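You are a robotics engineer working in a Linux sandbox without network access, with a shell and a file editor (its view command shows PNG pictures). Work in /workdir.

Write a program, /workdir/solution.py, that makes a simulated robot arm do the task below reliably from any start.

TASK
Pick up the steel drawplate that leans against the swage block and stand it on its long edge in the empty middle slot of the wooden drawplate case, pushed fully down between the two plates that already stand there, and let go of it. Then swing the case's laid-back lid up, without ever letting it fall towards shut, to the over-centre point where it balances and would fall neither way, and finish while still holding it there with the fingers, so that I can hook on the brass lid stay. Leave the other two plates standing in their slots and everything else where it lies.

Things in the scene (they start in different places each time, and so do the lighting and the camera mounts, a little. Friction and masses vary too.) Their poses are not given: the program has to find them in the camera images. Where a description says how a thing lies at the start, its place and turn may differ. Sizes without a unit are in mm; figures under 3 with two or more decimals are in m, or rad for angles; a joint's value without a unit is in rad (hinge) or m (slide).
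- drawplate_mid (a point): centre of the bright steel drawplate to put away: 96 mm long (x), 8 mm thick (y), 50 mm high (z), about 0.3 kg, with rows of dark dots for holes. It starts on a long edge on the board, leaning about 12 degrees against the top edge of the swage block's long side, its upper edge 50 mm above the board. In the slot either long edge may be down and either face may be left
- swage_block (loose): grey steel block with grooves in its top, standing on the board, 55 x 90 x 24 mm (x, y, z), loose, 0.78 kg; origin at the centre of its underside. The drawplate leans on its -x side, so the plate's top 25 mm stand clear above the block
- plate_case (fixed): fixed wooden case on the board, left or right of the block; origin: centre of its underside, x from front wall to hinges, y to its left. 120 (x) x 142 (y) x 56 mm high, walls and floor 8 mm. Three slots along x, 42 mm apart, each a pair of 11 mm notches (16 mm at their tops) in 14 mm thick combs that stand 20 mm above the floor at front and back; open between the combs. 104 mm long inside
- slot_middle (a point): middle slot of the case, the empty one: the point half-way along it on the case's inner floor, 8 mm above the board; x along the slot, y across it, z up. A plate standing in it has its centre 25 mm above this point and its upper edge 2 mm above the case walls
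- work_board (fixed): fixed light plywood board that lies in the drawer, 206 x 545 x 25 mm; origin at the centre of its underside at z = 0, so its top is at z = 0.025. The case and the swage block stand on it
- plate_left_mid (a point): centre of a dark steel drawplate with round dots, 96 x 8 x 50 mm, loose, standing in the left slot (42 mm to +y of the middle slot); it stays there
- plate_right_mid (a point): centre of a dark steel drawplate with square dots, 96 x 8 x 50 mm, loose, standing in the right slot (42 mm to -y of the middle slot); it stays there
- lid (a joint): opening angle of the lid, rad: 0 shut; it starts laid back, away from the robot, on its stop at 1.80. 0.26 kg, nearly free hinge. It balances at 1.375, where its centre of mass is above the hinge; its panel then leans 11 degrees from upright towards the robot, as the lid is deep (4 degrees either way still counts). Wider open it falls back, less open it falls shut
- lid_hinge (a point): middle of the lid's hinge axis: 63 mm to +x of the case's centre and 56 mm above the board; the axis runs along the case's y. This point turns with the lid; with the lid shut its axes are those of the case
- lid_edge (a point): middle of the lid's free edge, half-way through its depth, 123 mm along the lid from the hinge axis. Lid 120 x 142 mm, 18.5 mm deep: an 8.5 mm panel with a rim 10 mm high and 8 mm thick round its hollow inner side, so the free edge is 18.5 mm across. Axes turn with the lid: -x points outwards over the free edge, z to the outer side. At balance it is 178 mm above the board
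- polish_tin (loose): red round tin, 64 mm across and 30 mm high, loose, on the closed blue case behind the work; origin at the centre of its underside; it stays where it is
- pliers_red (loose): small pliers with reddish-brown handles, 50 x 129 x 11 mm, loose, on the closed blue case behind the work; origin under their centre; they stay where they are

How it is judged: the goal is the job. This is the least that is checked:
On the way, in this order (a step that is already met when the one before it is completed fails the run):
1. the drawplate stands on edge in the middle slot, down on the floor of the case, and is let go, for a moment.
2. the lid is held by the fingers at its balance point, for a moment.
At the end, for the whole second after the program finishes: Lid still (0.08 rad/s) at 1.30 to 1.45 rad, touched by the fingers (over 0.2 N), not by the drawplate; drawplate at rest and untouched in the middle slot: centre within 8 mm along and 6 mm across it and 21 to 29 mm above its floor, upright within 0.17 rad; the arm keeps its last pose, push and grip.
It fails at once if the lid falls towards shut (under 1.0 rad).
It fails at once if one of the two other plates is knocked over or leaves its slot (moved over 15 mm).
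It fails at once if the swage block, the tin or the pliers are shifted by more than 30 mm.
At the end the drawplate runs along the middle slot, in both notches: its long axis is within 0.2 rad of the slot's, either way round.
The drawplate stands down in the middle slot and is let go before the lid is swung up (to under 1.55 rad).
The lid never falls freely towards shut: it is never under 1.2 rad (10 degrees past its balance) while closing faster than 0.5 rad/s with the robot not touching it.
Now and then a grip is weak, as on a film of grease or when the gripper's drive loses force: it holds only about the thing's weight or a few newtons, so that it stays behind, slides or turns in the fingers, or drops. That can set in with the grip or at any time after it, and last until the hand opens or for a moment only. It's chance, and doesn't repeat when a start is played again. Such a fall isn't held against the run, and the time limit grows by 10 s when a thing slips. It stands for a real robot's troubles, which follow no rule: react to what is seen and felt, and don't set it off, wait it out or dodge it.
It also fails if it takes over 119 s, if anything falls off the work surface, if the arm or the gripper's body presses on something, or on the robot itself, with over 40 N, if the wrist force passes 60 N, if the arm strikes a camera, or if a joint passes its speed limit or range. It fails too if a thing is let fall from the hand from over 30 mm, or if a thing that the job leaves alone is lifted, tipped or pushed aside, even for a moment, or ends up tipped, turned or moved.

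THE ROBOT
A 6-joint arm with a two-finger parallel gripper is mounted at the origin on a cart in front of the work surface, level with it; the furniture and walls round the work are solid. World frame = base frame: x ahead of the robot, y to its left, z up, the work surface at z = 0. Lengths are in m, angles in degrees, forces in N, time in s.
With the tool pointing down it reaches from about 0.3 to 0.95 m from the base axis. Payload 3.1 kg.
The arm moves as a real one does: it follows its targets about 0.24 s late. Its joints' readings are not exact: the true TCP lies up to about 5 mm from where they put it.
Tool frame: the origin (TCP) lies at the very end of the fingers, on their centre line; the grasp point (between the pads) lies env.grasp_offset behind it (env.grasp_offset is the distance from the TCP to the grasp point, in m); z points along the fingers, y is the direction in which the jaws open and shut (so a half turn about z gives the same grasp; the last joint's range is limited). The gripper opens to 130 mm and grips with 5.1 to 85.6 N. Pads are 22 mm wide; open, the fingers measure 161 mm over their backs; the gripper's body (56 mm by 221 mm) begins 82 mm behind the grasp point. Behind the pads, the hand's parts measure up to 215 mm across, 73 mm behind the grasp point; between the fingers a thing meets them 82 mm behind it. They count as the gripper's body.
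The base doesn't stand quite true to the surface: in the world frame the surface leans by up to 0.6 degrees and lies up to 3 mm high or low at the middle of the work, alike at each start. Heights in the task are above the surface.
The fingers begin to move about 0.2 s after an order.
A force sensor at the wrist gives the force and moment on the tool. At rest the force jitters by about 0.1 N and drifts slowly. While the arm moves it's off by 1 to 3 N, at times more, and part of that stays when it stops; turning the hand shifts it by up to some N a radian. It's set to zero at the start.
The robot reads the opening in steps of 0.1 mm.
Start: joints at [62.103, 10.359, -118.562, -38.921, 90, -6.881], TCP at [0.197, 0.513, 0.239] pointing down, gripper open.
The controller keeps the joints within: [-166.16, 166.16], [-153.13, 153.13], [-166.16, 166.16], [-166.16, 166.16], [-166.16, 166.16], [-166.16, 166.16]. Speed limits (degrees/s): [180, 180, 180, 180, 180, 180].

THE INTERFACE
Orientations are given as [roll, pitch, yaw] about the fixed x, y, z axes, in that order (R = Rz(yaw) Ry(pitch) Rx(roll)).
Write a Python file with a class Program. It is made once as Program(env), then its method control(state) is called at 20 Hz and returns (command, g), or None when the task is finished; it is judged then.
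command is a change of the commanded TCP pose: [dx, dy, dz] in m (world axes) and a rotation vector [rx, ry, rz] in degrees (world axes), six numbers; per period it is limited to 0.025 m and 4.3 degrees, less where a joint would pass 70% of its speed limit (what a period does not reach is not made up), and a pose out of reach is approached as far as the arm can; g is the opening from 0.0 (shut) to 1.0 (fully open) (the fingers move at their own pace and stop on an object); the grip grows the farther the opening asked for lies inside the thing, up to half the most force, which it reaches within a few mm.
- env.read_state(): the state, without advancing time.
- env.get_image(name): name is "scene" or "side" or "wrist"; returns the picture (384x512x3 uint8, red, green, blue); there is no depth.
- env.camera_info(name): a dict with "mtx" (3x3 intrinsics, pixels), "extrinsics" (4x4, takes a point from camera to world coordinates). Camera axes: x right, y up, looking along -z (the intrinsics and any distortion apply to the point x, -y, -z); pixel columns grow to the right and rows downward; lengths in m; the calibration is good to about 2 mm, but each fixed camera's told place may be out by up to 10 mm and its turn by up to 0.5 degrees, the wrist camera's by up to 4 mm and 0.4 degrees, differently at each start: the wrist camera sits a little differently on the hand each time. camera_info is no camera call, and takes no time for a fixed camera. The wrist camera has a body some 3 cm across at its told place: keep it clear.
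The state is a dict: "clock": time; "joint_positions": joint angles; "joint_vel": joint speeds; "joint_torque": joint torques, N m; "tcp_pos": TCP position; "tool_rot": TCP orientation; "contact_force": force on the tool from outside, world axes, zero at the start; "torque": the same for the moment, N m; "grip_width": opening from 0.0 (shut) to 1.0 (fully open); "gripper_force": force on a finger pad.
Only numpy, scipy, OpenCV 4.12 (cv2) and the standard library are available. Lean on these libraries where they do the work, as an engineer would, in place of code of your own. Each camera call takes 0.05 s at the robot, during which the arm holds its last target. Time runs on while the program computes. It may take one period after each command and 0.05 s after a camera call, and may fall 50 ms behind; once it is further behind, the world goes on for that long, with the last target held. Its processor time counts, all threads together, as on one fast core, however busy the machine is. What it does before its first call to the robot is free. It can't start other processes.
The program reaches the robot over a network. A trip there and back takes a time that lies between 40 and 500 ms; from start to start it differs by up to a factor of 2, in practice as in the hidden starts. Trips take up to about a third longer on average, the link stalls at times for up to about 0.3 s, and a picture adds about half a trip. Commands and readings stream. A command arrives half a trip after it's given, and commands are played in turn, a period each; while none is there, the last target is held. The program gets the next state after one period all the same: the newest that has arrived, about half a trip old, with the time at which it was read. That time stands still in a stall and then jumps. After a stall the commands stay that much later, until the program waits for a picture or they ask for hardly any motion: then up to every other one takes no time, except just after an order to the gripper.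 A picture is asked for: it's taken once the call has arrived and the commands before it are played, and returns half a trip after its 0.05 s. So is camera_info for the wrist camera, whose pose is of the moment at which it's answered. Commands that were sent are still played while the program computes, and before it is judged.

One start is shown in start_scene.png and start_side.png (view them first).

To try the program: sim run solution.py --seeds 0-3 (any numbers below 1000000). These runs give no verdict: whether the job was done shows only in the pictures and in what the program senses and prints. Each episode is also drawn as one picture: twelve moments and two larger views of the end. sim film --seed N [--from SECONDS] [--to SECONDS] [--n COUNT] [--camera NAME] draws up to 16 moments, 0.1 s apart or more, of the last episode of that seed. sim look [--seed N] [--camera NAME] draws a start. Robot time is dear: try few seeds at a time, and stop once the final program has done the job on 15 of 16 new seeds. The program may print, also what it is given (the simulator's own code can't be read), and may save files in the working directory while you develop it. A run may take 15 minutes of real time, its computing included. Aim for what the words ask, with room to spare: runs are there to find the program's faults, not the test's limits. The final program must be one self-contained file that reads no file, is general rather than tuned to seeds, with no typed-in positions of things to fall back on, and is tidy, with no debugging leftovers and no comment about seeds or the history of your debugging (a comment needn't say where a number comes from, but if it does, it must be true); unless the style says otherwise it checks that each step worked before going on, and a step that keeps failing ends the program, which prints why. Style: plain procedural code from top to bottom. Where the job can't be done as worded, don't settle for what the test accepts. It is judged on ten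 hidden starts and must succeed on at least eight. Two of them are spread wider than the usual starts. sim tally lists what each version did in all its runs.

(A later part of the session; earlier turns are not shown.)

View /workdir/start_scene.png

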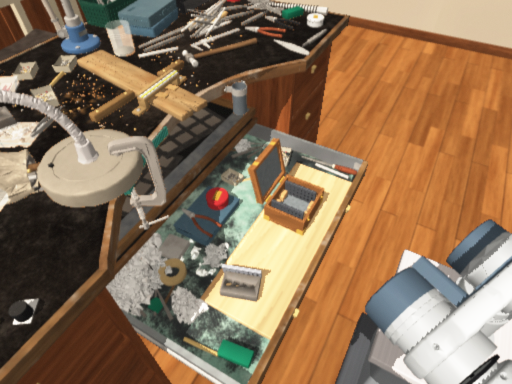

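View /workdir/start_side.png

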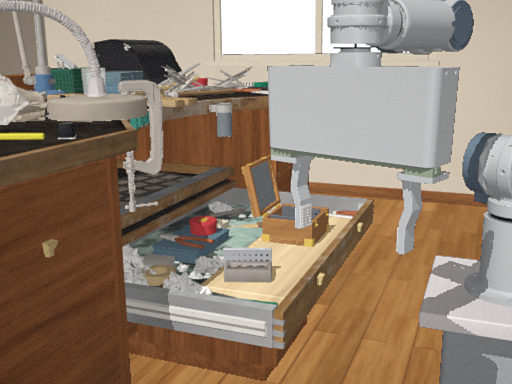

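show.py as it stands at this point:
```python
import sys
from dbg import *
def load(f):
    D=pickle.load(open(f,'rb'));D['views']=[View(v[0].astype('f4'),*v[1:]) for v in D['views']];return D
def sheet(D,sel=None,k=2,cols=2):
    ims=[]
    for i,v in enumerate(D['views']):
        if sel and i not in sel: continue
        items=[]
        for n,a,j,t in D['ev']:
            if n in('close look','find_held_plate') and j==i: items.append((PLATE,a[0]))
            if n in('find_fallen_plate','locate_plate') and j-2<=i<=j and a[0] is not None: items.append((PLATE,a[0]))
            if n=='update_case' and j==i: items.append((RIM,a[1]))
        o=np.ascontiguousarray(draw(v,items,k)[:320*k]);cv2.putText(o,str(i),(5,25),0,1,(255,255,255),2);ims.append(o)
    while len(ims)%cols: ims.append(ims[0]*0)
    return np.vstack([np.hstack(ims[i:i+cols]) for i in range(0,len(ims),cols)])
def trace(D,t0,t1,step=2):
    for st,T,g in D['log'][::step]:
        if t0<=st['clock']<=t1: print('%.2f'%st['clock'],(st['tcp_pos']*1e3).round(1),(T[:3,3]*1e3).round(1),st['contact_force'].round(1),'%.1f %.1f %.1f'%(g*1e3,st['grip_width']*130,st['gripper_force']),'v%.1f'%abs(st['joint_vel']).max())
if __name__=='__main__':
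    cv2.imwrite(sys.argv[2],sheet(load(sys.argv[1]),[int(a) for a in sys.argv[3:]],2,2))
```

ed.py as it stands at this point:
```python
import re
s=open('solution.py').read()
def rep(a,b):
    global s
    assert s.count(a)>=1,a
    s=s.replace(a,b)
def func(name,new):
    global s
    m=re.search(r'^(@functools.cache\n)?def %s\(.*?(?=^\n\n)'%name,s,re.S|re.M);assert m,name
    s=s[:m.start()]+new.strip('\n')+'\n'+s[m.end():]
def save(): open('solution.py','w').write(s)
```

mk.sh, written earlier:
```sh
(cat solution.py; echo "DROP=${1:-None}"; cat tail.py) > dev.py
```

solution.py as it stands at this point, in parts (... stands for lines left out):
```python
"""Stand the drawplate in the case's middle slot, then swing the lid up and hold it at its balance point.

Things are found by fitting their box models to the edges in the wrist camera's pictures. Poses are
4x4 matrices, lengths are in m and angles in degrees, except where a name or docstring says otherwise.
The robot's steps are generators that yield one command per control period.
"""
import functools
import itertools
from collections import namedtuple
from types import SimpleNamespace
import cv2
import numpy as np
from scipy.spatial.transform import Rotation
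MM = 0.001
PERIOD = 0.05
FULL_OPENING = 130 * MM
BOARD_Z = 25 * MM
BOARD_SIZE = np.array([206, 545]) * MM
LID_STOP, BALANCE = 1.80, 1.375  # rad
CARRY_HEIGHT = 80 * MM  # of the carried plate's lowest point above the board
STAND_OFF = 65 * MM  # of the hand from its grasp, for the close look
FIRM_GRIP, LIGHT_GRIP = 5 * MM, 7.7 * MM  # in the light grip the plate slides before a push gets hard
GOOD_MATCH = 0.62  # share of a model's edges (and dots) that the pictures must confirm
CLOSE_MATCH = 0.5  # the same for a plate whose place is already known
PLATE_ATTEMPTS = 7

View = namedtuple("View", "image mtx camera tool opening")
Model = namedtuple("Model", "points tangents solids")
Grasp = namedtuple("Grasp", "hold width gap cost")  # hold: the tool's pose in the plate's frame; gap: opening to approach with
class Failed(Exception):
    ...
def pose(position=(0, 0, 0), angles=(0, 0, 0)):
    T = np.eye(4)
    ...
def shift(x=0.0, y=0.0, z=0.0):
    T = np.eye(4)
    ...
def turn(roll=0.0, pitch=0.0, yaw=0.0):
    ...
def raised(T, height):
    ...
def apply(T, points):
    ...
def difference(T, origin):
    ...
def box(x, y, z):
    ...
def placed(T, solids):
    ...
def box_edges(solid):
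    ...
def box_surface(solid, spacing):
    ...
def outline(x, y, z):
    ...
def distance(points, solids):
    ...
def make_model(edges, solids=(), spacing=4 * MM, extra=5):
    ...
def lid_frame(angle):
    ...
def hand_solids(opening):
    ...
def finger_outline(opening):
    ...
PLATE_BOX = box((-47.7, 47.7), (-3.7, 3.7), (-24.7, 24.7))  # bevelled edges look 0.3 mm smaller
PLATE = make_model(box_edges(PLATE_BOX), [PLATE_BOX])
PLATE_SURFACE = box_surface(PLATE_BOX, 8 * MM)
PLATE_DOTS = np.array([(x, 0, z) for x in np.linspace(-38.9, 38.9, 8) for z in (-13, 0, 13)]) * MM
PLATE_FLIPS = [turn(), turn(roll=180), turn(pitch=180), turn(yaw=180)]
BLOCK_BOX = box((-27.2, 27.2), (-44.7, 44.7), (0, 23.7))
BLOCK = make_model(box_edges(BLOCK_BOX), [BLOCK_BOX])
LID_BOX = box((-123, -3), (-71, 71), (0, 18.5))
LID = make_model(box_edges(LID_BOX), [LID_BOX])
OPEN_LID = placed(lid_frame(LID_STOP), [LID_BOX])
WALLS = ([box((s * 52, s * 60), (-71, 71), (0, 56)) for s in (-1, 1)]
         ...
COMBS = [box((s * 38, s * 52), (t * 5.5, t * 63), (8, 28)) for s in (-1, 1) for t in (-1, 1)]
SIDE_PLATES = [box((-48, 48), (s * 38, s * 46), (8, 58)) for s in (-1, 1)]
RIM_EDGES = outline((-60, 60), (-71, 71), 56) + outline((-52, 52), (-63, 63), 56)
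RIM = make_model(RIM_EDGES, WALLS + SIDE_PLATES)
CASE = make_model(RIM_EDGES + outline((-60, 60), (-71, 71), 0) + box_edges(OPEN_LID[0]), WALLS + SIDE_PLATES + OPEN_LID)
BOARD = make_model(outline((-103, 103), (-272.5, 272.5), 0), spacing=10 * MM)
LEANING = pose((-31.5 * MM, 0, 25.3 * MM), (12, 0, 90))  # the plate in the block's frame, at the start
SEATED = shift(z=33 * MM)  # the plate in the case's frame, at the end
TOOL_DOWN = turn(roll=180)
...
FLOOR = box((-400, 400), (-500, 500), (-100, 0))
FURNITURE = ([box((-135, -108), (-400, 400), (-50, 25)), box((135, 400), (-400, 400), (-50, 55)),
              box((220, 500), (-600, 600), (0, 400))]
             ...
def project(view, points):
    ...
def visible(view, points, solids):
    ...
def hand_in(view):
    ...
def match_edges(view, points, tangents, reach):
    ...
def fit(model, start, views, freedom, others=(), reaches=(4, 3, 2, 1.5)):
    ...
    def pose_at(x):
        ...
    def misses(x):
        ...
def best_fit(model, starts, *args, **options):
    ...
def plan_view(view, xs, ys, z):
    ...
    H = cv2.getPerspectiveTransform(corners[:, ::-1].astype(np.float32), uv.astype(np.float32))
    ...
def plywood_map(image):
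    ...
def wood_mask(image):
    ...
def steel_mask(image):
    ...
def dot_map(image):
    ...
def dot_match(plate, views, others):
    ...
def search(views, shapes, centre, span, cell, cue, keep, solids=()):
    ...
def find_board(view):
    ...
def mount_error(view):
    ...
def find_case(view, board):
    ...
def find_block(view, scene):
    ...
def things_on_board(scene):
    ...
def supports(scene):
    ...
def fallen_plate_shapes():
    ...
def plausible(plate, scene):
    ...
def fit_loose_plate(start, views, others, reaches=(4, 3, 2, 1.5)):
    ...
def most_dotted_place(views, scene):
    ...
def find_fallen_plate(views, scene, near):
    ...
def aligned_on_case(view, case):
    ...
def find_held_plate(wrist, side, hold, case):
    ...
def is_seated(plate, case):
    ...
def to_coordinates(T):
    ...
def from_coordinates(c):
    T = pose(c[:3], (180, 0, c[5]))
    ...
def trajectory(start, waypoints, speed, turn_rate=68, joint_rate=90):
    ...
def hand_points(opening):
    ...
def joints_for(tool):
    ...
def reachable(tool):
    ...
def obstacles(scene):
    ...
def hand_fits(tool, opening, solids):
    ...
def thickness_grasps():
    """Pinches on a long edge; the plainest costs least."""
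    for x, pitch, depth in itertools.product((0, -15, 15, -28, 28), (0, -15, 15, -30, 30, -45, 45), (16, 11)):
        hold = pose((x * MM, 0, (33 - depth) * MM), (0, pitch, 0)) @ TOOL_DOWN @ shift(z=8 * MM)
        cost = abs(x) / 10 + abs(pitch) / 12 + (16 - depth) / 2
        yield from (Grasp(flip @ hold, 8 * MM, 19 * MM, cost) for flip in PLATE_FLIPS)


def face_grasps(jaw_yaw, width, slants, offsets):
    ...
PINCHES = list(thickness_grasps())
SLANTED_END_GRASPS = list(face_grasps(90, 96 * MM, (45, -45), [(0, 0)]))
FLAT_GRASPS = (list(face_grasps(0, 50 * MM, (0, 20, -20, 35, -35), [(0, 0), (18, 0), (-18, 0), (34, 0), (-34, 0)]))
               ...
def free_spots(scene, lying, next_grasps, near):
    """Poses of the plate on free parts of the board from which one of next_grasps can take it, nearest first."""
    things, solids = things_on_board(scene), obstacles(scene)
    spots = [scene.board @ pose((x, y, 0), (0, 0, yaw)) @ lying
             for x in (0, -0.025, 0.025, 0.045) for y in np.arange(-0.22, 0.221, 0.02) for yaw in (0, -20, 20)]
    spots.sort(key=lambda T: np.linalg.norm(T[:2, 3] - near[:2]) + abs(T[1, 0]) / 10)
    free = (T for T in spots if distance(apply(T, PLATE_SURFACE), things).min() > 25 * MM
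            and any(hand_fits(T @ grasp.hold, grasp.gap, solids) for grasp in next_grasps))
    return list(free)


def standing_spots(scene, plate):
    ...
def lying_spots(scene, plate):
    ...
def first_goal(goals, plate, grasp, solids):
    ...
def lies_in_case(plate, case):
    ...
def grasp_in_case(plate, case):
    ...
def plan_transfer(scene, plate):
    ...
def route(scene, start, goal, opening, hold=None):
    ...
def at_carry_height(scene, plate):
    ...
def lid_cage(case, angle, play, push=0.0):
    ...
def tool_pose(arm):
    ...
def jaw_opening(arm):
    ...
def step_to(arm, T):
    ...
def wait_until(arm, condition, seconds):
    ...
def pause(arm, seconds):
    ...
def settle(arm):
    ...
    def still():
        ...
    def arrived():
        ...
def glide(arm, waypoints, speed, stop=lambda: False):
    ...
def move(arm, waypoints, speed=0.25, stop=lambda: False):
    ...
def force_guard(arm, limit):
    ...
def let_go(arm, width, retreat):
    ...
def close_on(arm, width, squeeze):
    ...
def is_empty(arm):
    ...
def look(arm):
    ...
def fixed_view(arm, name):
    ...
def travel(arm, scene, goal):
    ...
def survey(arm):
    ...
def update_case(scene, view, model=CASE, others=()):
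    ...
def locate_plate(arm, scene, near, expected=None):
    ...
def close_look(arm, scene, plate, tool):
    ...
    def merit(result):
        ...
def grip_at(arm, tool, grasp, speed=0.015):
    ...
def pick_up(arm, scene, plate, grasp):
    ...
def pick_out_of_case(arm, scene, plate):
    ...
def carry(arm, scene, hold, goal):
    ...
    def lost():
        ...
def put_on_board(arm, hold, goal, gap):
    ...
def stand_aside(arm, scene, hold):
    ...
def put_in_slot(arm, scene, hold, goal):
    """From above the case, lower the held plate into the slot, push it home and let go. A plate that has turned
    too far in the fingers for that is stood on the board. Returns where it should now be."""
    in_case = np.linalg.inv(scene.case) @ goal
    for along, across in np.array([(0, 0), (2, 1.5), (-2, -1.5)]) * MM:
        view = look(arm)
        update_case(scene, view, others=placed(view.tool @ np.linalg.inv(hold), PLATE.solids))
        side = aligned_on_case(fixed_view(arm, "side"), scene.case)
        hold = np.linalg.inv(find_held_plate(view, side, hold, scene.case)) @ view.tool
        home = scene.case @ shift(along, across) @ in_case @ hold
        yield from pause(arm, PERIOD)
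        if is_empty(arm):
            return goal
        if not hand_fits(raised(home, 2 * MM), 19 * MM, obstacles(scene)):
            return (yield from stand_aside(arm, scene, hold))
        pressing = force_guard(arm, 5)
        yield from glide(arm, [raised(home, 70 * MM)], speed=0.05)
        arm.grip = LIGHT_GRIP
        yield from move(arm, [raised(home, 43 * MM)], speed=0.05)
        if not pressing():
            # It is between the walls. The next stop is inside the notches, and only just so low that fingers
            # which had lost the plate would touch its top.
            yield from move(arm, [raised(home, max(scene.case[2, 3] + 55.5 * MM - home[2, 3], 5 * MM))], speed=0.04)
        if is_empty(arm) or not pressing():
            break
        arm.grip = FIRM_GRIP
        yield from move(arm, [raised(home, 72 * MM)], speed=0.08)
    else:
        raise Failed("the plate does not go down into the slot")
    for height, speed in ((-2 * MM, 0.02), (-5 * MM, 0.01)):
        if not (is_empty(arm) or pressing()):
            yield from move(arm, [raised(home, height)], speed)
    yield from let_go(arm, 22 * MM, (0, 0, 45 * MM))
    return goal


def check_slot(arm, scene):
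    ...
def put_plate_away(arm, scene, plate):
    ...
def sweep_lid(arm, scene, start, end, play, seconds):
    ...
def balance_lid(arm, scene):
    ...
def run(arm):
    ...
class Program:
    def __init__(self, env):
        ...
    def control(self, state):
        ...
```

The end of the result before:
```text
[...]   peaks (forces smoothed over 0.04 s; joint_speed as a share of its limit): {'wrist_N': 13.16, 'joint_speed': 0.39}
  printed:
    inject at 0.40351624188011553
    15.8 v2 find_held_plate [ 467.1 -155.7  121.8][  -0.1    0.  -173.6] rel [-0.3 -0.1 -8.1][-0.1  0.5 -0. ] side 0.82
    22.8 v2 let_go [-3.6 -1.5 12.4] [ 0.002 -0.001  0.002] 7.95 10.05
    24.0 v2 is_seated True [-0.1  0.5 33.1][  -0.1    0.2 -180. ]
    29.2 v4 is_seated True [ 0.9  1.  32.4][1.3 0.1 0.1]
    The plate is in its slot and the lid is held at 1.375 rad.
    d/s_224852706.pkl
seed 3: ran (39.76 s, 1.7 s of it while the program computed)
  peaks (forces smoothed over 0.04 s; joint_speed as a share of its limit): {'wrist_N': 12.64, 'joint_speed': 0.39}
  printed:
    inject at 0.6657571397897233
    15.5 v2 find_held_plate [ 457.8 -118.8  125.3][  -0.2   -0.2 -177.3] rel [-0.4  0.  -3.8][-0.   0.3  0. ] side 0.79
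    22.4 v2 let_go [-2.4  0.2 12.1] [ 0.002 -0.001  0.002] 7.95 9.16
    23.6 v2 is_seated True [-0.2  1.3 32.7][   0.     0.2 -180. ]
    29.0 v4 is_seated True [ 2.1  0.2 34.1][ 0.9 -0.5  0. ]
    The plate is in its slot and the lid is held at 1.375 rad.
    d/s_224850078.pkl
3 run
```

```bash
cd /workdir && F='drawn\|pick_up\|carry None\|check_slot True\|update_case True\|mount_error\|v0 \|locate_plate\|dots\|close look \[\|grip_at True\|close_on True'
sh mk.sh "(0.8,1.5)" 0.25 7.86; cat tail2.py >> dev.py; cat >> dev.py <<'E'
_pt=plan_transfer
def plan_transfer(sc,p):
    global PINCHES
    if 'pt' in _G: return _pt(sc,p)
    _G['pt']=1;old=PINCHES;PINCHES=[g for g in old if abs(g.cost-1.5)<1e-6];r=_pt(sc,p);PINCHES=old;return r
E
sim run dev.py --seeds 70,71 2>&1 | grep -v "$F"
sh mk.sh "(15,60)"; sim run dev.py --seeds 44,64 2>&1 | grep -v "$F"
```

```text
seed 70: ran (44.99 s, 1.58 s of it while the program computed)
  peaks (forces smoothed over 0.04 s; joint_speed as a share of its limit): {'wrist_N': 13.43, 'joint_speed': 0.38}
  printed:
    inject at 0.9588747110467036
    18.0 v2 find_held_plate [437.9 141.5 129.6][   0.    -0.6 -166.5] rel [-0.4  0.2  0.1][ 0.  -0.1 -0. ] side 0.84
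    25.9 v2 let_go [-2.1 -1.5 13.1] [0.002 0.    0.002] 7.95 9.65
    27.0 v2 is_seated True [ 0.6  0.7 34.3][   0.     0.1 -180. ]
    33.5 v4 is_seated True [ 1.8  0.5 32.4][-0.2 -1.2 -0.3]
    The plate is in its slot and the lid is held at 1.377 rad.
    d/s_224914354.pkl
seed 71: ran (43.07 s, 1.64 s of it while the program computed)
  peaks (forces smoothed over 0.04 s; joint_speed as a share of its limit): {'wrist_N': 15.41, 'joint_speed': 0.42}
  printed:
    inject at 1.339485042057413
    16.8 v2 find_held_plate [455.1  81.3 126. ][   0.5   -8.1 -175.8] rel [ 0.8 -0.  -2.3][ 0.1 -7.7  0. ] side 0.86
    24.7 v2 let_go [-6.  -1.8 14.9] [0.002 0.    0.003] 7.95 9.56
    25.9 v2 is_seated True [-0.3 -0.1 32.6][  0.   -0.1 180. ]
    31.9 v4 is_seated True [ 1.   0.2 32.6][ 0.8 -0.4 -0.1]
    The plate is in its slot and the lid is held at 1.377 rad.
    d/s_224914438.pkl
2 run
seed 44: ran (76.04 s, 4.68 s of it while the program computed)
  peaks (forces smoothed over 0.04 s; joint_speed as a share of its limit): {'wrist_N': 15.05, 'joint_speed': 0.48}
  printed:
    inject at 52.71245832217962
    15.9 v1 carry [0.419 0.108 0.138]
    The plate slipped from the fingers; looking for it.
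    22.7 v4 find_fallen_plate [427.2  64.3  77.1][157.7  32.4   1.5] 0.9021884
    22.7 v4 is_seated False [ -2.2 -44.6  53.5][158.   31.7 -12.1]
    22.7 v4 plan_transfer False w8 c2.5 [ 484.6 -128.4   48.5][180.    0.   20.4]
    39.5 v5 let_go [ 1.  -2.2  3.4] [ 0.001 -0.     0.001] 7.71 42.79
    40.7 v5 put_on_board True
    40.7 v5 plan_transfer True w8 c0.0 [418.6 108.   56.5][179.9   0.7  13.7]
    50.9 v7 find_held_plate [419.2 108.1 130.2][179.9   1.6  13.7] rel [ 0.5  0.1 -1.4][-0.  -0.9 -0. ] side 0.89
    58.4 v7 let_go [-2.9 -2.1 14.5] [0.002 0.    0.002] 7.95 9.73
    59.6 v7 is_seated True [-0.4  0.7 32.8][-180.    -0.2   -0.1]
    65.0 v9 is_seated True [ 1.7  0.6 33.8][ 1.3 -0.7 -0. ]
    The plate is in its slot and the lid is held at 1.375 rad.
    d/s_225012466.pkl
seed 64: ran (92.53 s, 5.14 s of it while the program computed)
  peaks (forces smoothed over 0.04 s; joint_speed as a share of its limit): {'wrist_N': 13.94, 'joint_speed': 0.45}
  printed:
    inject at 30.836076666999453
    15.3 v1 carry [ 0.468 -0.19   0.138]
    The plate slipped from the fingers; looking for it.
    21.8 v4 find_fallen_plate [ 461.8 -190.8   58.5][ 90.1 -25.2 174.9] 0.8823962
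    21.8 v4 is_seated False [-6.1 -1.2 34.4][ 90.3 -24.8 179.6]
    21.8 v4 plan_transfer False w50 c0.0 [465.4 -45.6  28.1][90.   0.  20.3]
    40.4 v5 let_go [-0.2 -0.4 -1.2] [0. 0. 0.] 48.29 42.80
    41.6 v5 put_on_board True
    41.6 v5 plan_transfer False w96 c2.2 [465.4 -45.6  49.1][-180.     0.  -179.7]
    57.5 v6 let_go [-3.3  2.2 12. ] [ 0.001 -0.     0.003] 94.33 42.78
    58.7 v6 put_on_board True
    58.7 v6 plan_transfer True w8 c0.0 [ 469.3 -191.7   57.8][180.   -0.5 175.1]
    68.8 v8 find_held_plate [ 469.9 -191.8  128.8][180.   -0.7 175.1] rel [-0.7 -0.1  0.4][0.  0.2 0. ] side 0.52
    75.7 v8 let_go [-1.2  1.4  8. ] [ 0.002 -0.001  0.002] 7.95 9.63
    76.8 v8 is_seated True [-0.2  0.1 33. ][ 179.9   -0.  -180. ]
    82.0 v10 is_seated True [ 2.  -0.3 33.8][-0.3 -1.1  0.1]
    The plate is in its slot and the lid is held at 1.371 rad.
    d/s_225014304.pkl
2 run
```

```bash
cd /workdir && F='drawn\|pick_up\|carry None\|check_slot True\|update_case True\|mount_error\|v0 \|locate_plate\|dots\|close look \[\|grip_at True\|close_on True'
sh mk.sh "(0.8,1.5)" 0.5 7.8; cat tail2.py >> dev.py; cat >> dev.py <<'E'
_pt=plan_transfer
def plan_transfer(sc,p):
    global PINCHES
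    if 'pt' in _G: return _pt(sc,p)
    _G['pt']=1;old=PINCHES;PINCHES=[g for g in old if abs(g.cost-2.8)<1e-6];r=_pt(sc,p);PINCHES=old;return r
E
sim run dev.py --seeds 71,72 2>&1 | grep -v "$F"
```

```text
seed 71: ran (42.81 s, 1.63 s of it while the program computed)
  peaks (forces smoothed over 0.04 s; joint_speed as a share of its limit): {'wrist_N': 15.1, 'joint_speed': 0.44}
  printed:
    inject at 1.0535593213355694
    16.8 v2 find_held_plate [456.3  81.5 129.8][   0.6   -1.5 -175.7] rel [-0.3 -0.   1.5][ 0.1 -1.1  0.1] side 0.89
    24.6 v2 let_go [-6.  -1.7 14.8] [0.002 0.    0.002] 7.95 9.78
    25.8 v2 is_seated True [-0.2 -0.1 32.4][  0.    0.  179.9]
    31.6 v4 is_seated True [ 1.4  0.2 32.4][ 0.7 -0.4 -0.1]
    The plate is in its slot and the lid is held at 1.376 rad.
    d/s_225063063.pkl
seed 72: ran (42.13 s, 1.55 s of it while the program computed)
  peaks (forces smoothed over 0.04 s; joint_speed as a share of its limit): {'wrist_N': 6.69, 'joint_speed': 0.38}
  printed:
    inject at 0.915047662581344
    16.8 v2 find_held_plate [ 454.1 -195.1  126.3][  0.1  -0.7 169.3] rel [ 1.3 -0.  -3.7][ 0.  -0.5  0.1] side 0.75
    24.1 v2 let_go [-2.8  0.   6.7] [ 0.001 -0.     0.001] 7.95 9.38
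    25.3 v2 is_seated True [ 0.2  1.  33. ][ -0.1  -0.  179.9]
    31.1 v4 is_seated True [ 1.1  0.6 32.8][ 0.8  0.  -0.1]
    The plate is in its slot and the lid is held at 1.376 rad.
    d/s_225065636.pkl
2 run
```

```bash
cd /workdir && F='drawn\|pick_up\|carry None\|check_slot True\|update_case True\|mount_error\|v0 \|locate_plate\|dots\|close look \[\|grip_at True\|close_on True'
sh mk.sh "(0.8,1.5)" 0.6 7.9; cat tail2.py >> dev.py; cat >> dev.py <<'E'
_pt=plan_transfer
def plan_transfer(sc,p):
    global PINCHES
    if 'pt' in _G: return _pt(sc,p)
    _G['pt']=1;old=PINCHES;PINCHES=[g for g in old if abs(g.cost-2.8)<1e-6];r=_pt(sc,p);PINCHES=old;return r
E
sim run dev.py --seeds 71,72 2>&1 | grep -v "$F"
```

```text
seed 71: ran (83.07 s, 5.88 s of it while the program computed)
  peaks (forces smoothed over 0.04 s; joint_speed as a share of its limit): {'wrist_N': 24.5, 'joint_speed': 0.49}
  printed:
    inject at 1.1272359307073934
    17.0 v2 find_held_plate [455.7  72.2 127.7][   1.6   -0.5 -176.6] rel [ 0.  0. -0.][-0.  0. -0.] side 0.08
    24.0 v3 find_held_plate [448.2  90.  104. ][  -0.7  -26.6 -174.7] rel [  8.   -0.8 -25.4][  0.  -26.2   0.1] side 0.80
    30.9 v3 let_go [-5.8 -2.  10.4] [0.001 0.    0.002] 6.88 43.00
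    32.2 v3 put_on_board True
    32.2 v3 is_seated False [   3.7 -233.    22.6][  -0.3    0.6 -164. ]
    The plate is not down in its slot; looking for it.
    40.6 v6 find_fallen_plate [ 475.4 -146.4   50. ][ 0.7  0.4 22.4] 0.87495136
    40.6 v6 is_seated False [   2.4 -228.6   24.5][ 1.  -0.2 18.2]
    40.6 v6 plan_transfer True w8 c0.0 [456.1  81.5  56.8][-0.4  0.5  4.2]
    55.1 v8 find_held_plate [455.8  82.4 128.8][-0.5  0.6  4.4] rel [-0.1  0.1  0.6][-0.   0.1  0. ] side 0.86
    63.0 v8 let_go [-6.4 -1.7 16.8] [0.002 0.001 0.003] 7.95 9.62
    64.2 v8 is_seated True [ 0.2  0.1 33.1][ 0.  -0.1 -0. ]
    70.2 v10 is_seated True [ 2.1  0.7 32.9][ 0.7 -0.   0.4]
    The plate is in its slot and the lid is held at 1.376 rad.
    d/s_225176128.pkl
seed 72: ran (36.72 s, 2.56 s of it while the program computed)
  peaks (forces smoothed over 0.04 s; joint_speed as a share of its limit): {'wrist_N': 42.46, 'joint_speed': 0.3}
  printed:
    inject at 1.2741247989265105
    17.1 v2 find_held_plate [ 457.5 -194.3  132.8][  0.    0.3 169.3] rel [-0.  0.  0.][-0.  0. -0.] side 0.05
    23.4 v3 find_held_plate [ 452.9 -199.6  128. ][  0.4  -0.5 169.2] rel [ 0. -0.  0.][-0.  0.  0.] side 0.08
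    29.7 v4 find_held_plate [ 457.9 -197.2  131.3][  0.5   0.  169.3] rel [ 0.  0. -0.][ 0.  0. -0.] side 0.06
    Stopped: the plate does not go down into the slot.
    d/s_225132240.pkl
2 run
```

```bash
cd /workdir && cat > t23.py <<'E'
from show import *
rows=[]
for f in sorted(glob.glob('d/k_*'))[-6:]:
    v,s,h,C=pickle.load(open(f,'rb'));v=View(*v);s=s and View(*s)
    P=v.tool@np.linalg.inv(h);t=time.time();T=find_held_plate(v,s,h,C);print(f,s6(np.linalg.inv(P)@T),dot_match(T,[s],[]),time.time()-t)
    rows.append(np.hstack([draw(v,[(PLATE,T)],4,(P[:3,3]+[.02,0,0],60)),draw(s,[(CASE,C),(PLATE,T)],4,(P[:3,3]-[0,0,.02],60))]))
cv2.imwrite('o.png',np.vstack([np.hstack(rows[i:i+2]) for i in range(0,len(rows),2)]))
E
OMP_NUM_THREADS=1 python3 t23.py
```

View /workdir/o.png

```text
d/k_225097395.pkl [-0.  0.  0.][-0.  0. -0.] 0.049147014 0.22026371955871582
d/k_225098905.pkl [0. 0. 0.][-0.  0. -0.] 0.08046388 0.19329285621643066
d/k_225110685.pkl [ 0. -0.  0.][ 0.  0. -0.] 0.07849939 0.17299246788024902
d/k_225111545.pkl [  8.   -0.8 -25.4][  0.02 -26.19   0.12] 0.80105233 0.18227362632751465
d/k_225123533.pkl [0. 0. 0.][ 0.  0. -0.] 0.055394743 0.1766817569732666
d/k_225149185.pkl [-0.1  0.1  0.6][-0.05  0.12  0.02] 0.8572485 0.17888522148132324
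```

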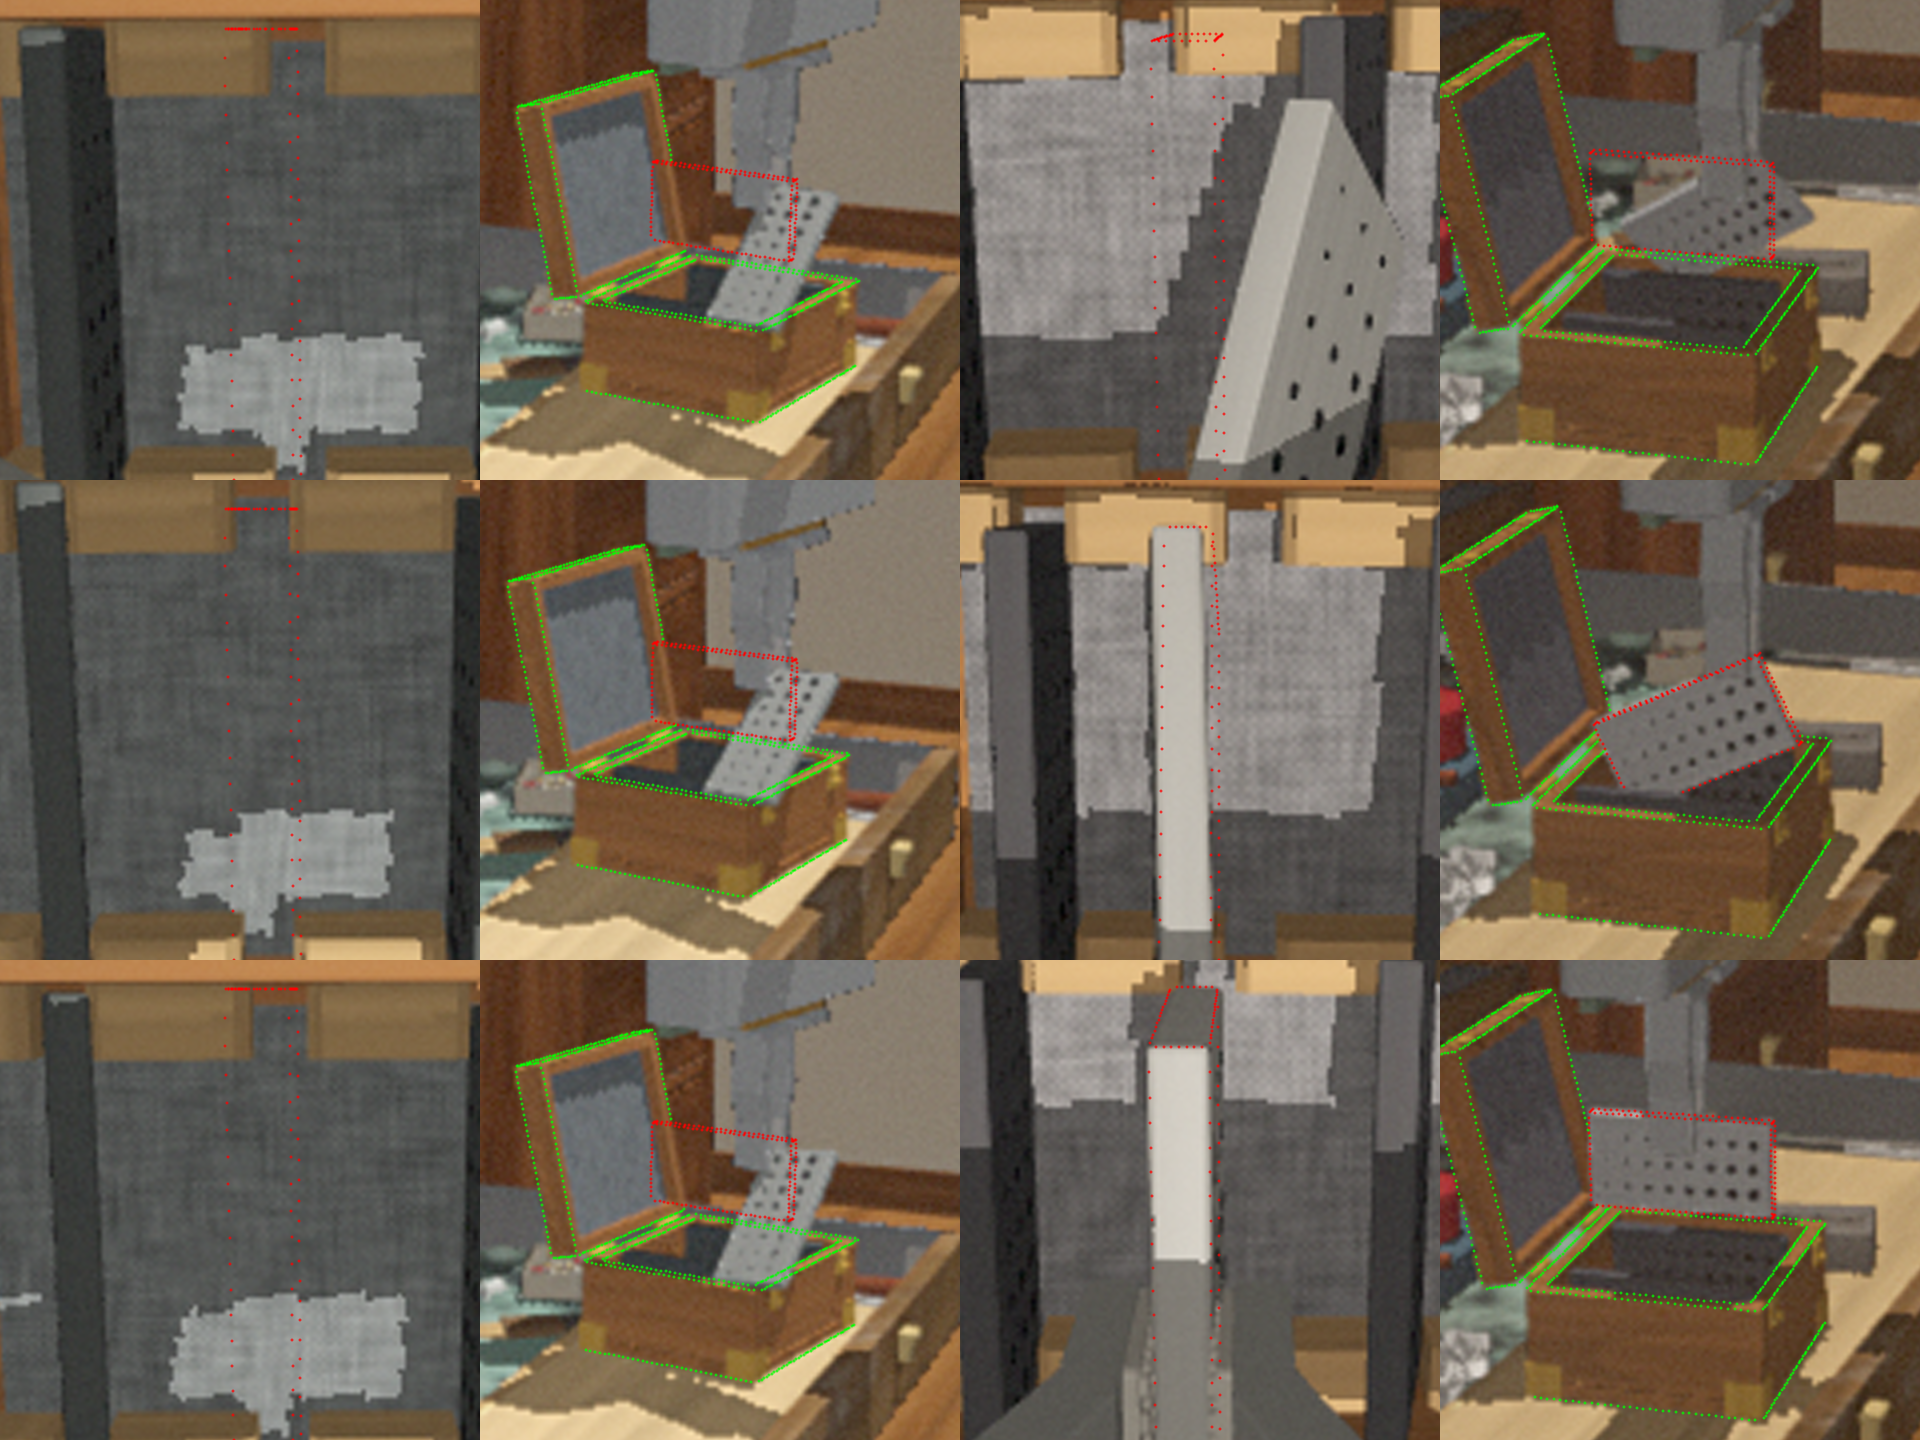

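```bash
cd /workdir && python3 - <<'E'
from ed import *
rep("Things are found by fitting their box models to the edges in the wrist camera's pictures. Poses are\n4x4","Things are found by fitting their box models to the edges in the cameras' pictures. Poses are\n4x4")
rep('''    free = (T for T in spots if distance(apply(T, PLATE_SURFACE), things).min() > 25 * MM
            and any(hand_fits(T @ grasp.hold, grasp.gap, solids) for grasp in next_grasps))
    return list(free)''','''    return [T for T in spots if distance(apply(T, PLATE_SURFACE), things).min() > 25 * MM
            and any(hand_fits(T @ grasp.hold, grasp.gap, solids) for grasp in next_grasps)]''')
rep("GOOD_MATCH = ","PINCH_GAP = 19 * MM  # the opening with which the fingers pass either side of the plate\nGOOD_MATCH = ")
rep("8 * MM, 19 * MM, cost","8 * MM, PINCH_GAP, cost")
rep("raised(home, 2 * MM), 19 * MM,","raised(home, 2 * MM), PINCH_GAP,")
save()
import ast,re,collections
src=open('solution.py').read();t=ast.parse(src)
c=collections.Counter(n.id for n in ast.walk(t) if isinstance(n,ast.Name) and isinstance(n.ctx,ast.Load))
defs=[n.name for n in t.body if isinstance(n,(ast.FunctionDef,ast.ClassDef))]+[x.id for n in t.body if isinstance(n,ast.Assign) for g in n.targets for x in ast.walk(g) if isinstance(x,ast.Name)]
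print('unused',[d for d in defs if not c[d]])
for f in ast.walk(t):
    if isinstance(f,ast.FunctionDef):
        L={n.id for n in ast.walk(f) if isinstance(n,ast.Name) and isinstance(n.ctx,ast.Load)}
        S={n.id for n in ast.walk(f) if isinstance(n,ast.Name) and isinstance(n.ctx,ast.Store)}|{a.arg for a in f.args.args}
        if S-L-{'_'}: print(f.name,S-L-{'_'})
print(max(map(len,src.split('\n'))),re.findall('seed|debug|open\(|pickle',src))
E
md5sum solution.py; sim run solution.py --seeds 200-203
```

```text
unused ['Program']
139 []
759742794f6a2886cefc84ed2b43e2ed  solution.py
seed 200: ran (43.33 s, 1.77 s of it while the program computed)
  peaks (forces smoothed over 0.04 s; joint_speed as a share of its limit): {'wrist_N': 19.13, 'joint_speed': 0.37}
  printed:
    The plate is in its slot and the lid is held at 1.375 rad.
seed 201: ran (41.61 s, 1.68 s of it while the program computed)
  peaks (forces smoothed over 0.04 s; joint_speed as a share of its limit): {'wrist_N': 16.88, 'joint_speed': 0.38}
  printed:
    The plate is in its slot and the lid is held at 1.377 rad.
seed 202: ran (41.61 s, 1.57 s of it while the program computed)
  peaks (forces smoothed over 0.04 s; joint_speed as a share of its limit): {'wrist_N': 17.85, 'joint_speed': 0.38}
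  printed:
    The plate is in its slot and the lid is held at 1.374 rad.
seed 203: ran (42.03 s, 1.65 s of it while the program computed)
  peaks (forces smoothed over 0.04 s; joint_speed as a share of its limit): {'wrist_N': 15.7, 'joint_speed': 0.37}
  printed:
    The plate is in its slot and the lid is held at 1.374 rad.
seed 200 drawn, picture: /workdir/pics/film_84_200.png
seed 201 drawn, picture: /workdir/pics/film_84_201.png
seed 202 drawn, picture: /workdir/pics/film_84_202.png
seed 203 drawn, picture: /workdir/pics/film_84_203.png
4 run
<stdin>:21: SyntaxWarning: invalid escape sequence '\('
```

View /workdir/pics/film_84_200.png

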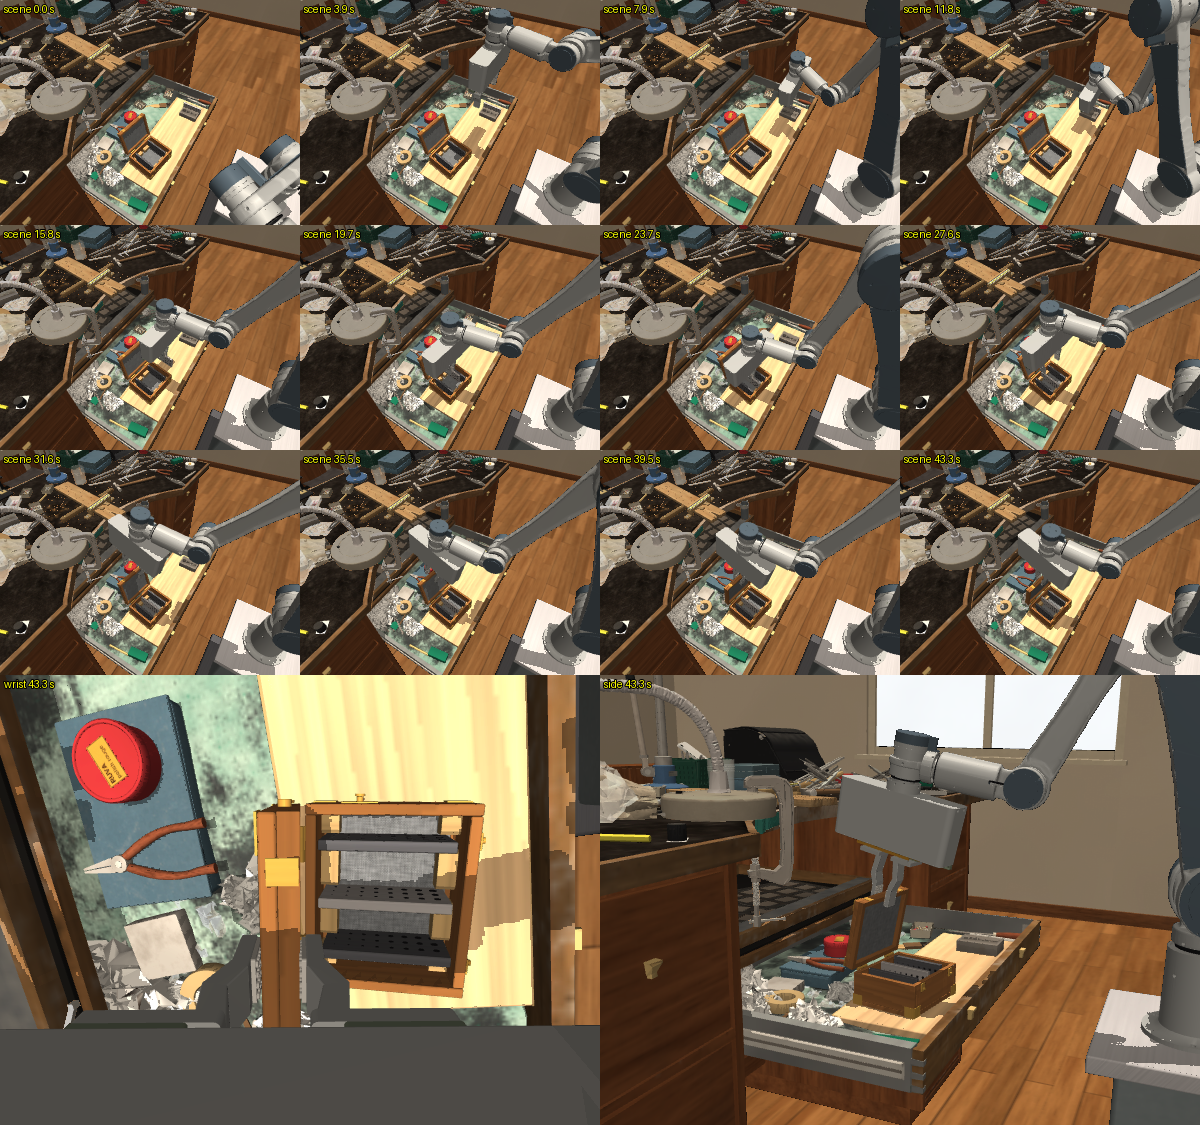

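```bash
cd /workdir && sim run solution.py --seeds 204-209 | grep -v 'printed:'
```

```text
seed 204: ran (42.52 s, 1.62 s of it while the program computed)
  peaks (forces smoothed over 0.04 s; joint_speed as a share of its limit): {'wrist_N': 16.3, 'joint_speed': 0.38}
    The plate is in its slot and the lid is held at 1.375 rad.
seed 205: ran (42.49 s, 1.69 s of it while the program computed)
  peaks (forces smoothed over 0.04 s; joint_speed as a share of its limit): {'wrist_N': 8.77, 'joint_speed': 0.5}
    The plate is in its slot and the lid is held at 1.376 rad.
seed 206: ran (41.78 s, 1.67 s of it while the program computed)
  peaks (forces smoothed over 0.04 s; joint_speed as a share of its limit): {'wrist_N': 14.56, 'joint_speed': 0.4}
    The plate is in its slot and the lid is held at 1.377 rad.
seed 207: ran (44.82 s, 1.72 s of it while the program computed)
  peaks (forces smoothed over 0.04 s; joint_speed as a share of its limit): {'wrist_N': 16.98, 'joint_speed': 0.38}
    The plate is in its slot and the lid is held at 1.377 rad.
seed 208: ran (44.45 s, 1.52 s of it while the program computed)
  peaks (forces smoothed over 0.04 s; joint_speed as a share of its limit): {'wrist_N': 6.6, 'joint_speed': 0.38}
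    The plate is in its slot and the lid is held at 1.375 rad.
seed 209: ran (39.19 s, 1.49 s of it while the program computed)
  peaks (forces smoothed over 0.04 s; joint_speed as a share of its limit): {'wrist_N': 15.27, 'joint_speed': 0.38}
    The plate is in its slot and the lid is held at 1.377 rad.
seed 204 drawn, picture: /workdir/pics/film_90_204.png
seed 205 drawn, picture: /workdir/pics/film_90_205.png
seed 206 drawn, picture: /workdir/pics/film_90_206.png
seed 207 drawn, picture: /workdir/pics/film_90_207.png
seed 208 drawn, picture: /workdir/pics/film_90_208.png
seed 209 drawn, picture: /workdir/pics/film_90_209.png
6 run
```

```bash
cd /workdir && sim run solution.py --seeds 210-215 | grep -v 'printed:'; python3 - <<'E'
import cv2,glob,numpy as np
ims=[]
for s in range(200,216):
    im=cv2.imread(sorted(glob.glob('pics/film_*_%d.png'%s))[-1])[675:]
    o=np.hstack([cv2.resize(im[:360,:600],(400,240)),cv2.resize(im[150:390,760:1060],(300,240))]);cv2.putText(o,str(s),(5,230),0,.7,(255,255,255),2);ims.append(o)
for k in (0,1): cv2.imwrite('o%d.png'%k,np.vstack([np.hstack(ims[i:i+2]) for i in range(8*k,8*k+8,2)]))
E
```

View /workdir/o0.png

View /workdir/o1.png

```text
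seed 210: ran (44.02 s, 1.49 s of it while the program computed)
  peaks (forces smoothed over 0.04 s; joint_speed as a share of its limit): {'wrist_N': 17.22, 'joint_speed': 0.39}
    The plate is in its slot and the lid is held at 1.377 rad.
seed 211: ran (39.91 s, 1.62 s of it while the program computed)
  peaks (forces smoothed over 0.04 s; joint_speed as a share of its limit): {'wrist_N': 16.54, 'joint_speed': 0.39}
    The plate is in its slot and the lid is held at 1.376 rad.
seed 212: ran (39.24 s, 1.62 s of it while the program computed)
  peaks (forces smoothed over 0.04 s; joint_speed as a share of its limit): {'wrist_N': 6.66, 'joint_speed': 0.39}
    The plate is in its slot and the lid is held at 1.373 rad.
seed 213: ran (42.61 s, 1.54 s of it while the program computed)
  peaks (forces smoothed over 0.04 s; joint_speed as a share of its limit): {'wrist_N': 14.53, 'joint_speed': 0.38}
    The plate is in its slot and the lid is held at 1.375 rad.
seed 214: ran (41.42 s, 1.53 s of it while the program computed)
  peaks (forces smoothed over 0.04 s; joint_speed as a share of its limit): {'wrist_N': 13.53, 'joint_speed': 0.38}
    The plate is in its slot and the lid is held at 1.373 rad.
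seed 215: ran (40.94 s, 1.51 s of it while the program computed)
  peaks (forces smoothed over 0.04 s; joint_speed as a share of its limit): {'wrist_N': 16.64, 'joint_speed': 0.38}
    The plate is in its slot and the lid is held at 1.376 rad.
seed 210 drawn, picture: /workdir/pics/film_96_210.png
seed 211 drawn, picture: /workdir/pics/film_96_211.png
seed 212 drawn, picture: /workdir/pics/film_96_212.png
seed 213 drawn, picture: /workdir/pics/film_96_213.png
seed 214 drawn, picture: /workdir/pics/film_96_214.png
seed 215 drawn, picture: /workdir/pics/film_96_215.png
6 run
```

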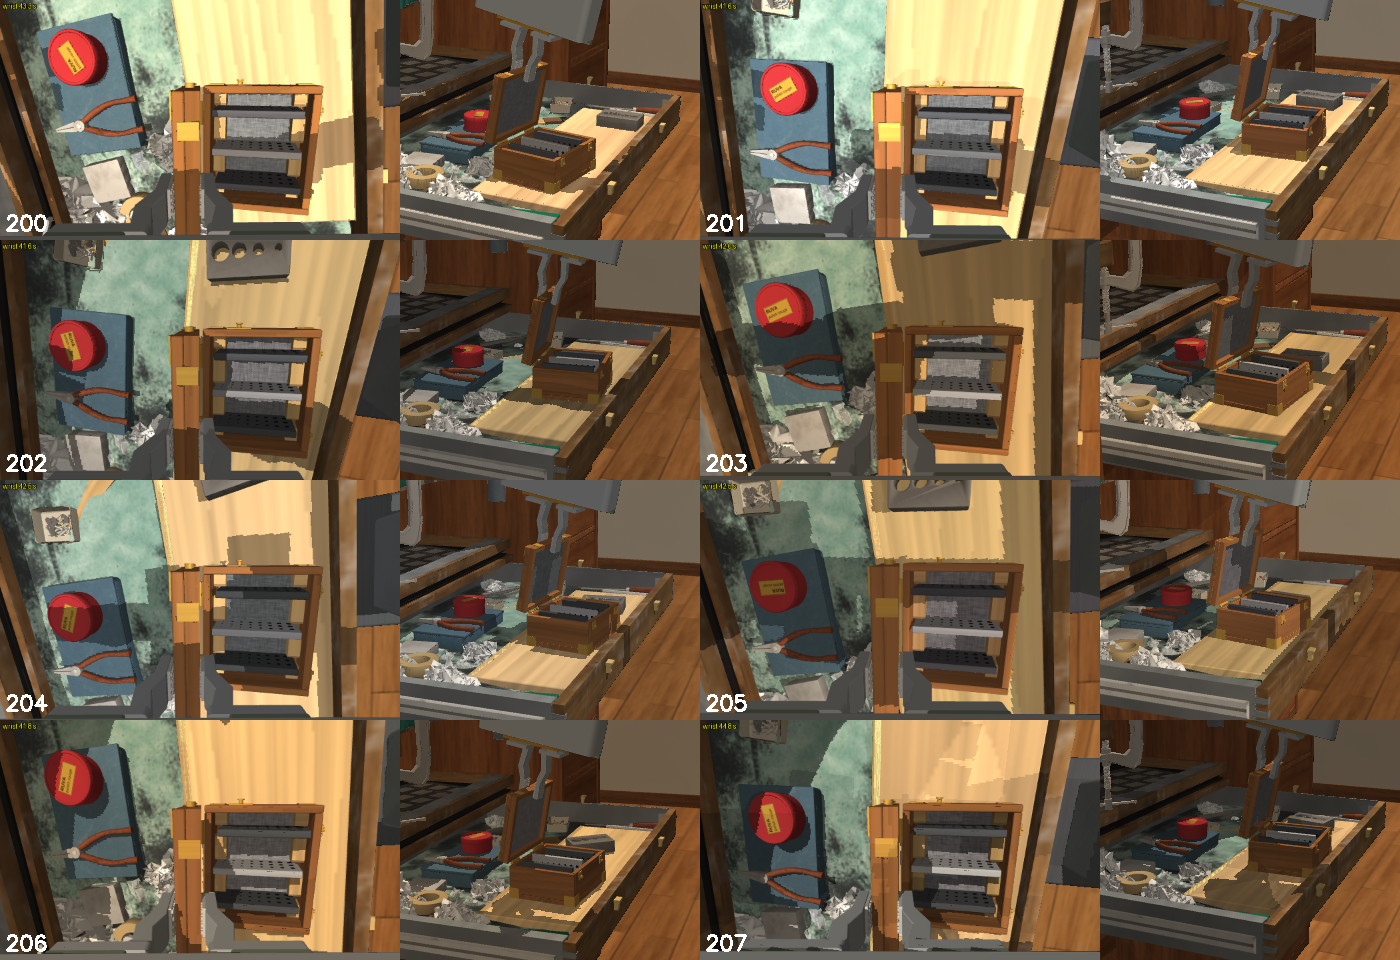

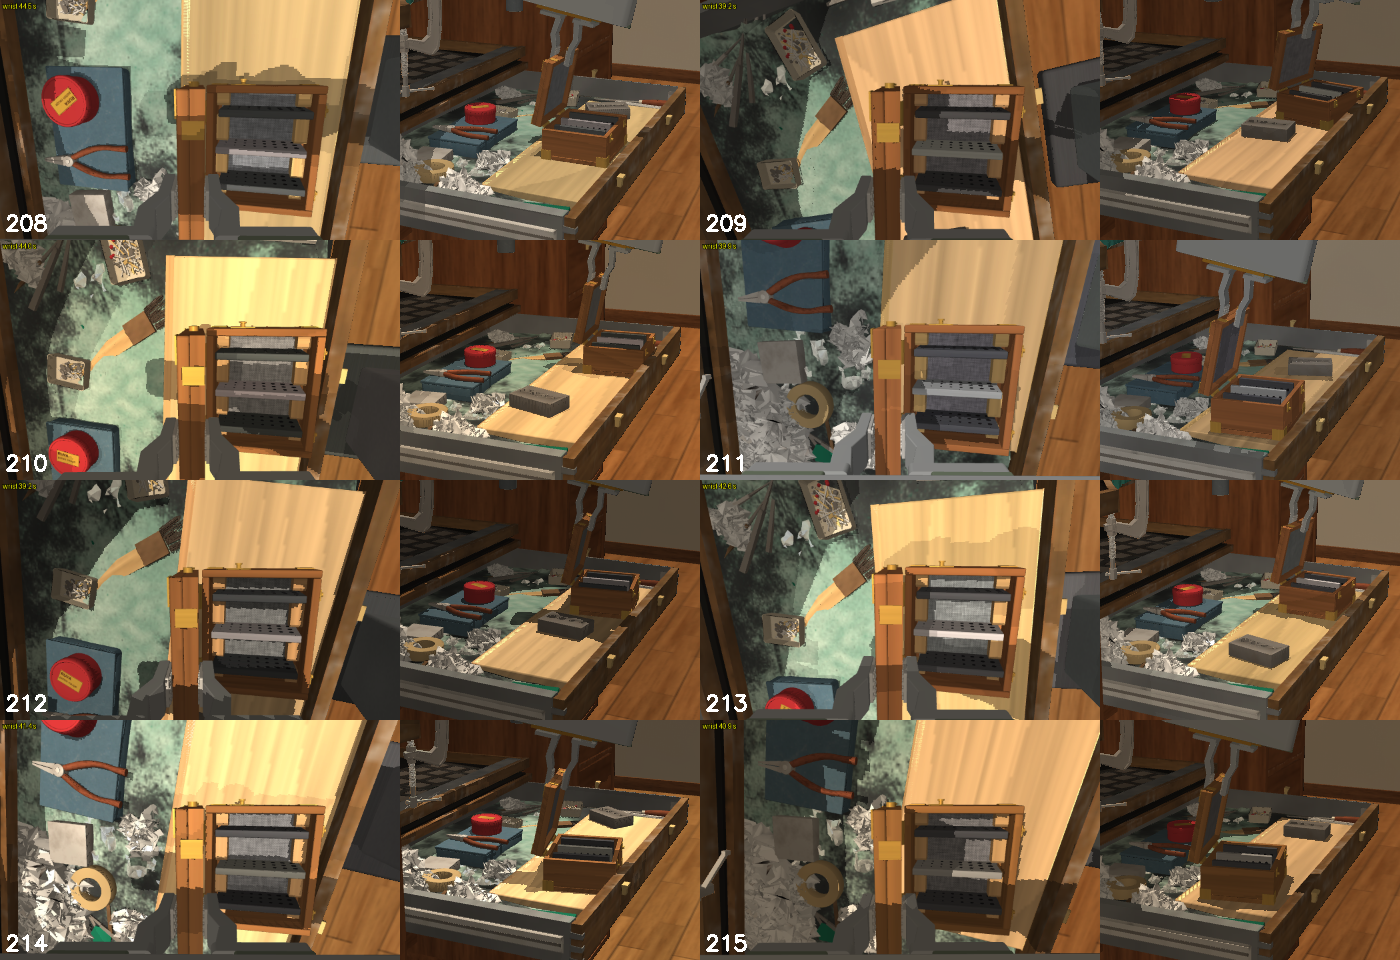

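```bash
cd /workdir && md5sum solution.py; wc -l solution.py; sim tally | tail -70
```

```text
759742794f6a2886cefc84ed2b43e2ed  solution.py
1127 solution.py
versions 1-11: 43 runs
version 12, dev.py: 6 runs, on seeds 40-45; peak wrist force 39 N, highest fall 25 mm, largest shift of a thing to be left alone 8 mm
version 13, dev.py: 4 runs, on seeds 50-53; peak wrist force 20 N, highest fall 0 mm, largest shift of a thing to be left alone 0 mm
version 14, dev.py: 4 runs, on seeds 54-57; peak wrist force 16 N, highest fall 48 mm, largest shift of a thing to be left alone 8 mm
version 15, dev.py: 4 runs, on seeds 60-63; peak wrist force 60 N, highest fall 2 mm, largest shift of a thing to be left alone 0 mm
version 16, dev.py: 4 runs, on seeds 44-45,57,64; peak wrist force 60 N, highest fall 37 mm, largest shift of a thing to be left alone 12 mm
version 17, dev.py: 4 runs, on seeds 3,25,60-61; peak wrist force 61 N, highest fall 0 mm, largest shift of a thing to be left alone 2 mm
version 18, dev.py: 3 runs, on seeds 3,60-61; peak wrist force 13 N, highest fall 0 mm, largest shift of a thing to be left alone 0 mm
version 19, dev.py: 2 runs, on seeds 70-71; peak wrist force 15 N, highest fall 0 mm, largest shift of a thing to be left alone 0 mm
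version 20, dev.py: 2 runs, on seeds 44,64; peak wrist force 15 N, highest fall 15 mm, largest shift of a thing to be left alone 8 mm
version 21, dev.py: 2 runs, on seeds 71-72; peak wrist force 15 N, highest fall 0 mm, largest shift of a thing to be left alone 0 mm
version 22, dev.py: 2 runs, on seeds 71-72; peak wrist force 42 N, highest fall 0 mm, largest shift of a thing to be left alone 8 mm
version 23, solution.py as it stands: 16 runs, on seeds 200-215; peak wrist force 19 N, highest fall 0 mm, largest shift of a thing to be left alone 2 mm
```

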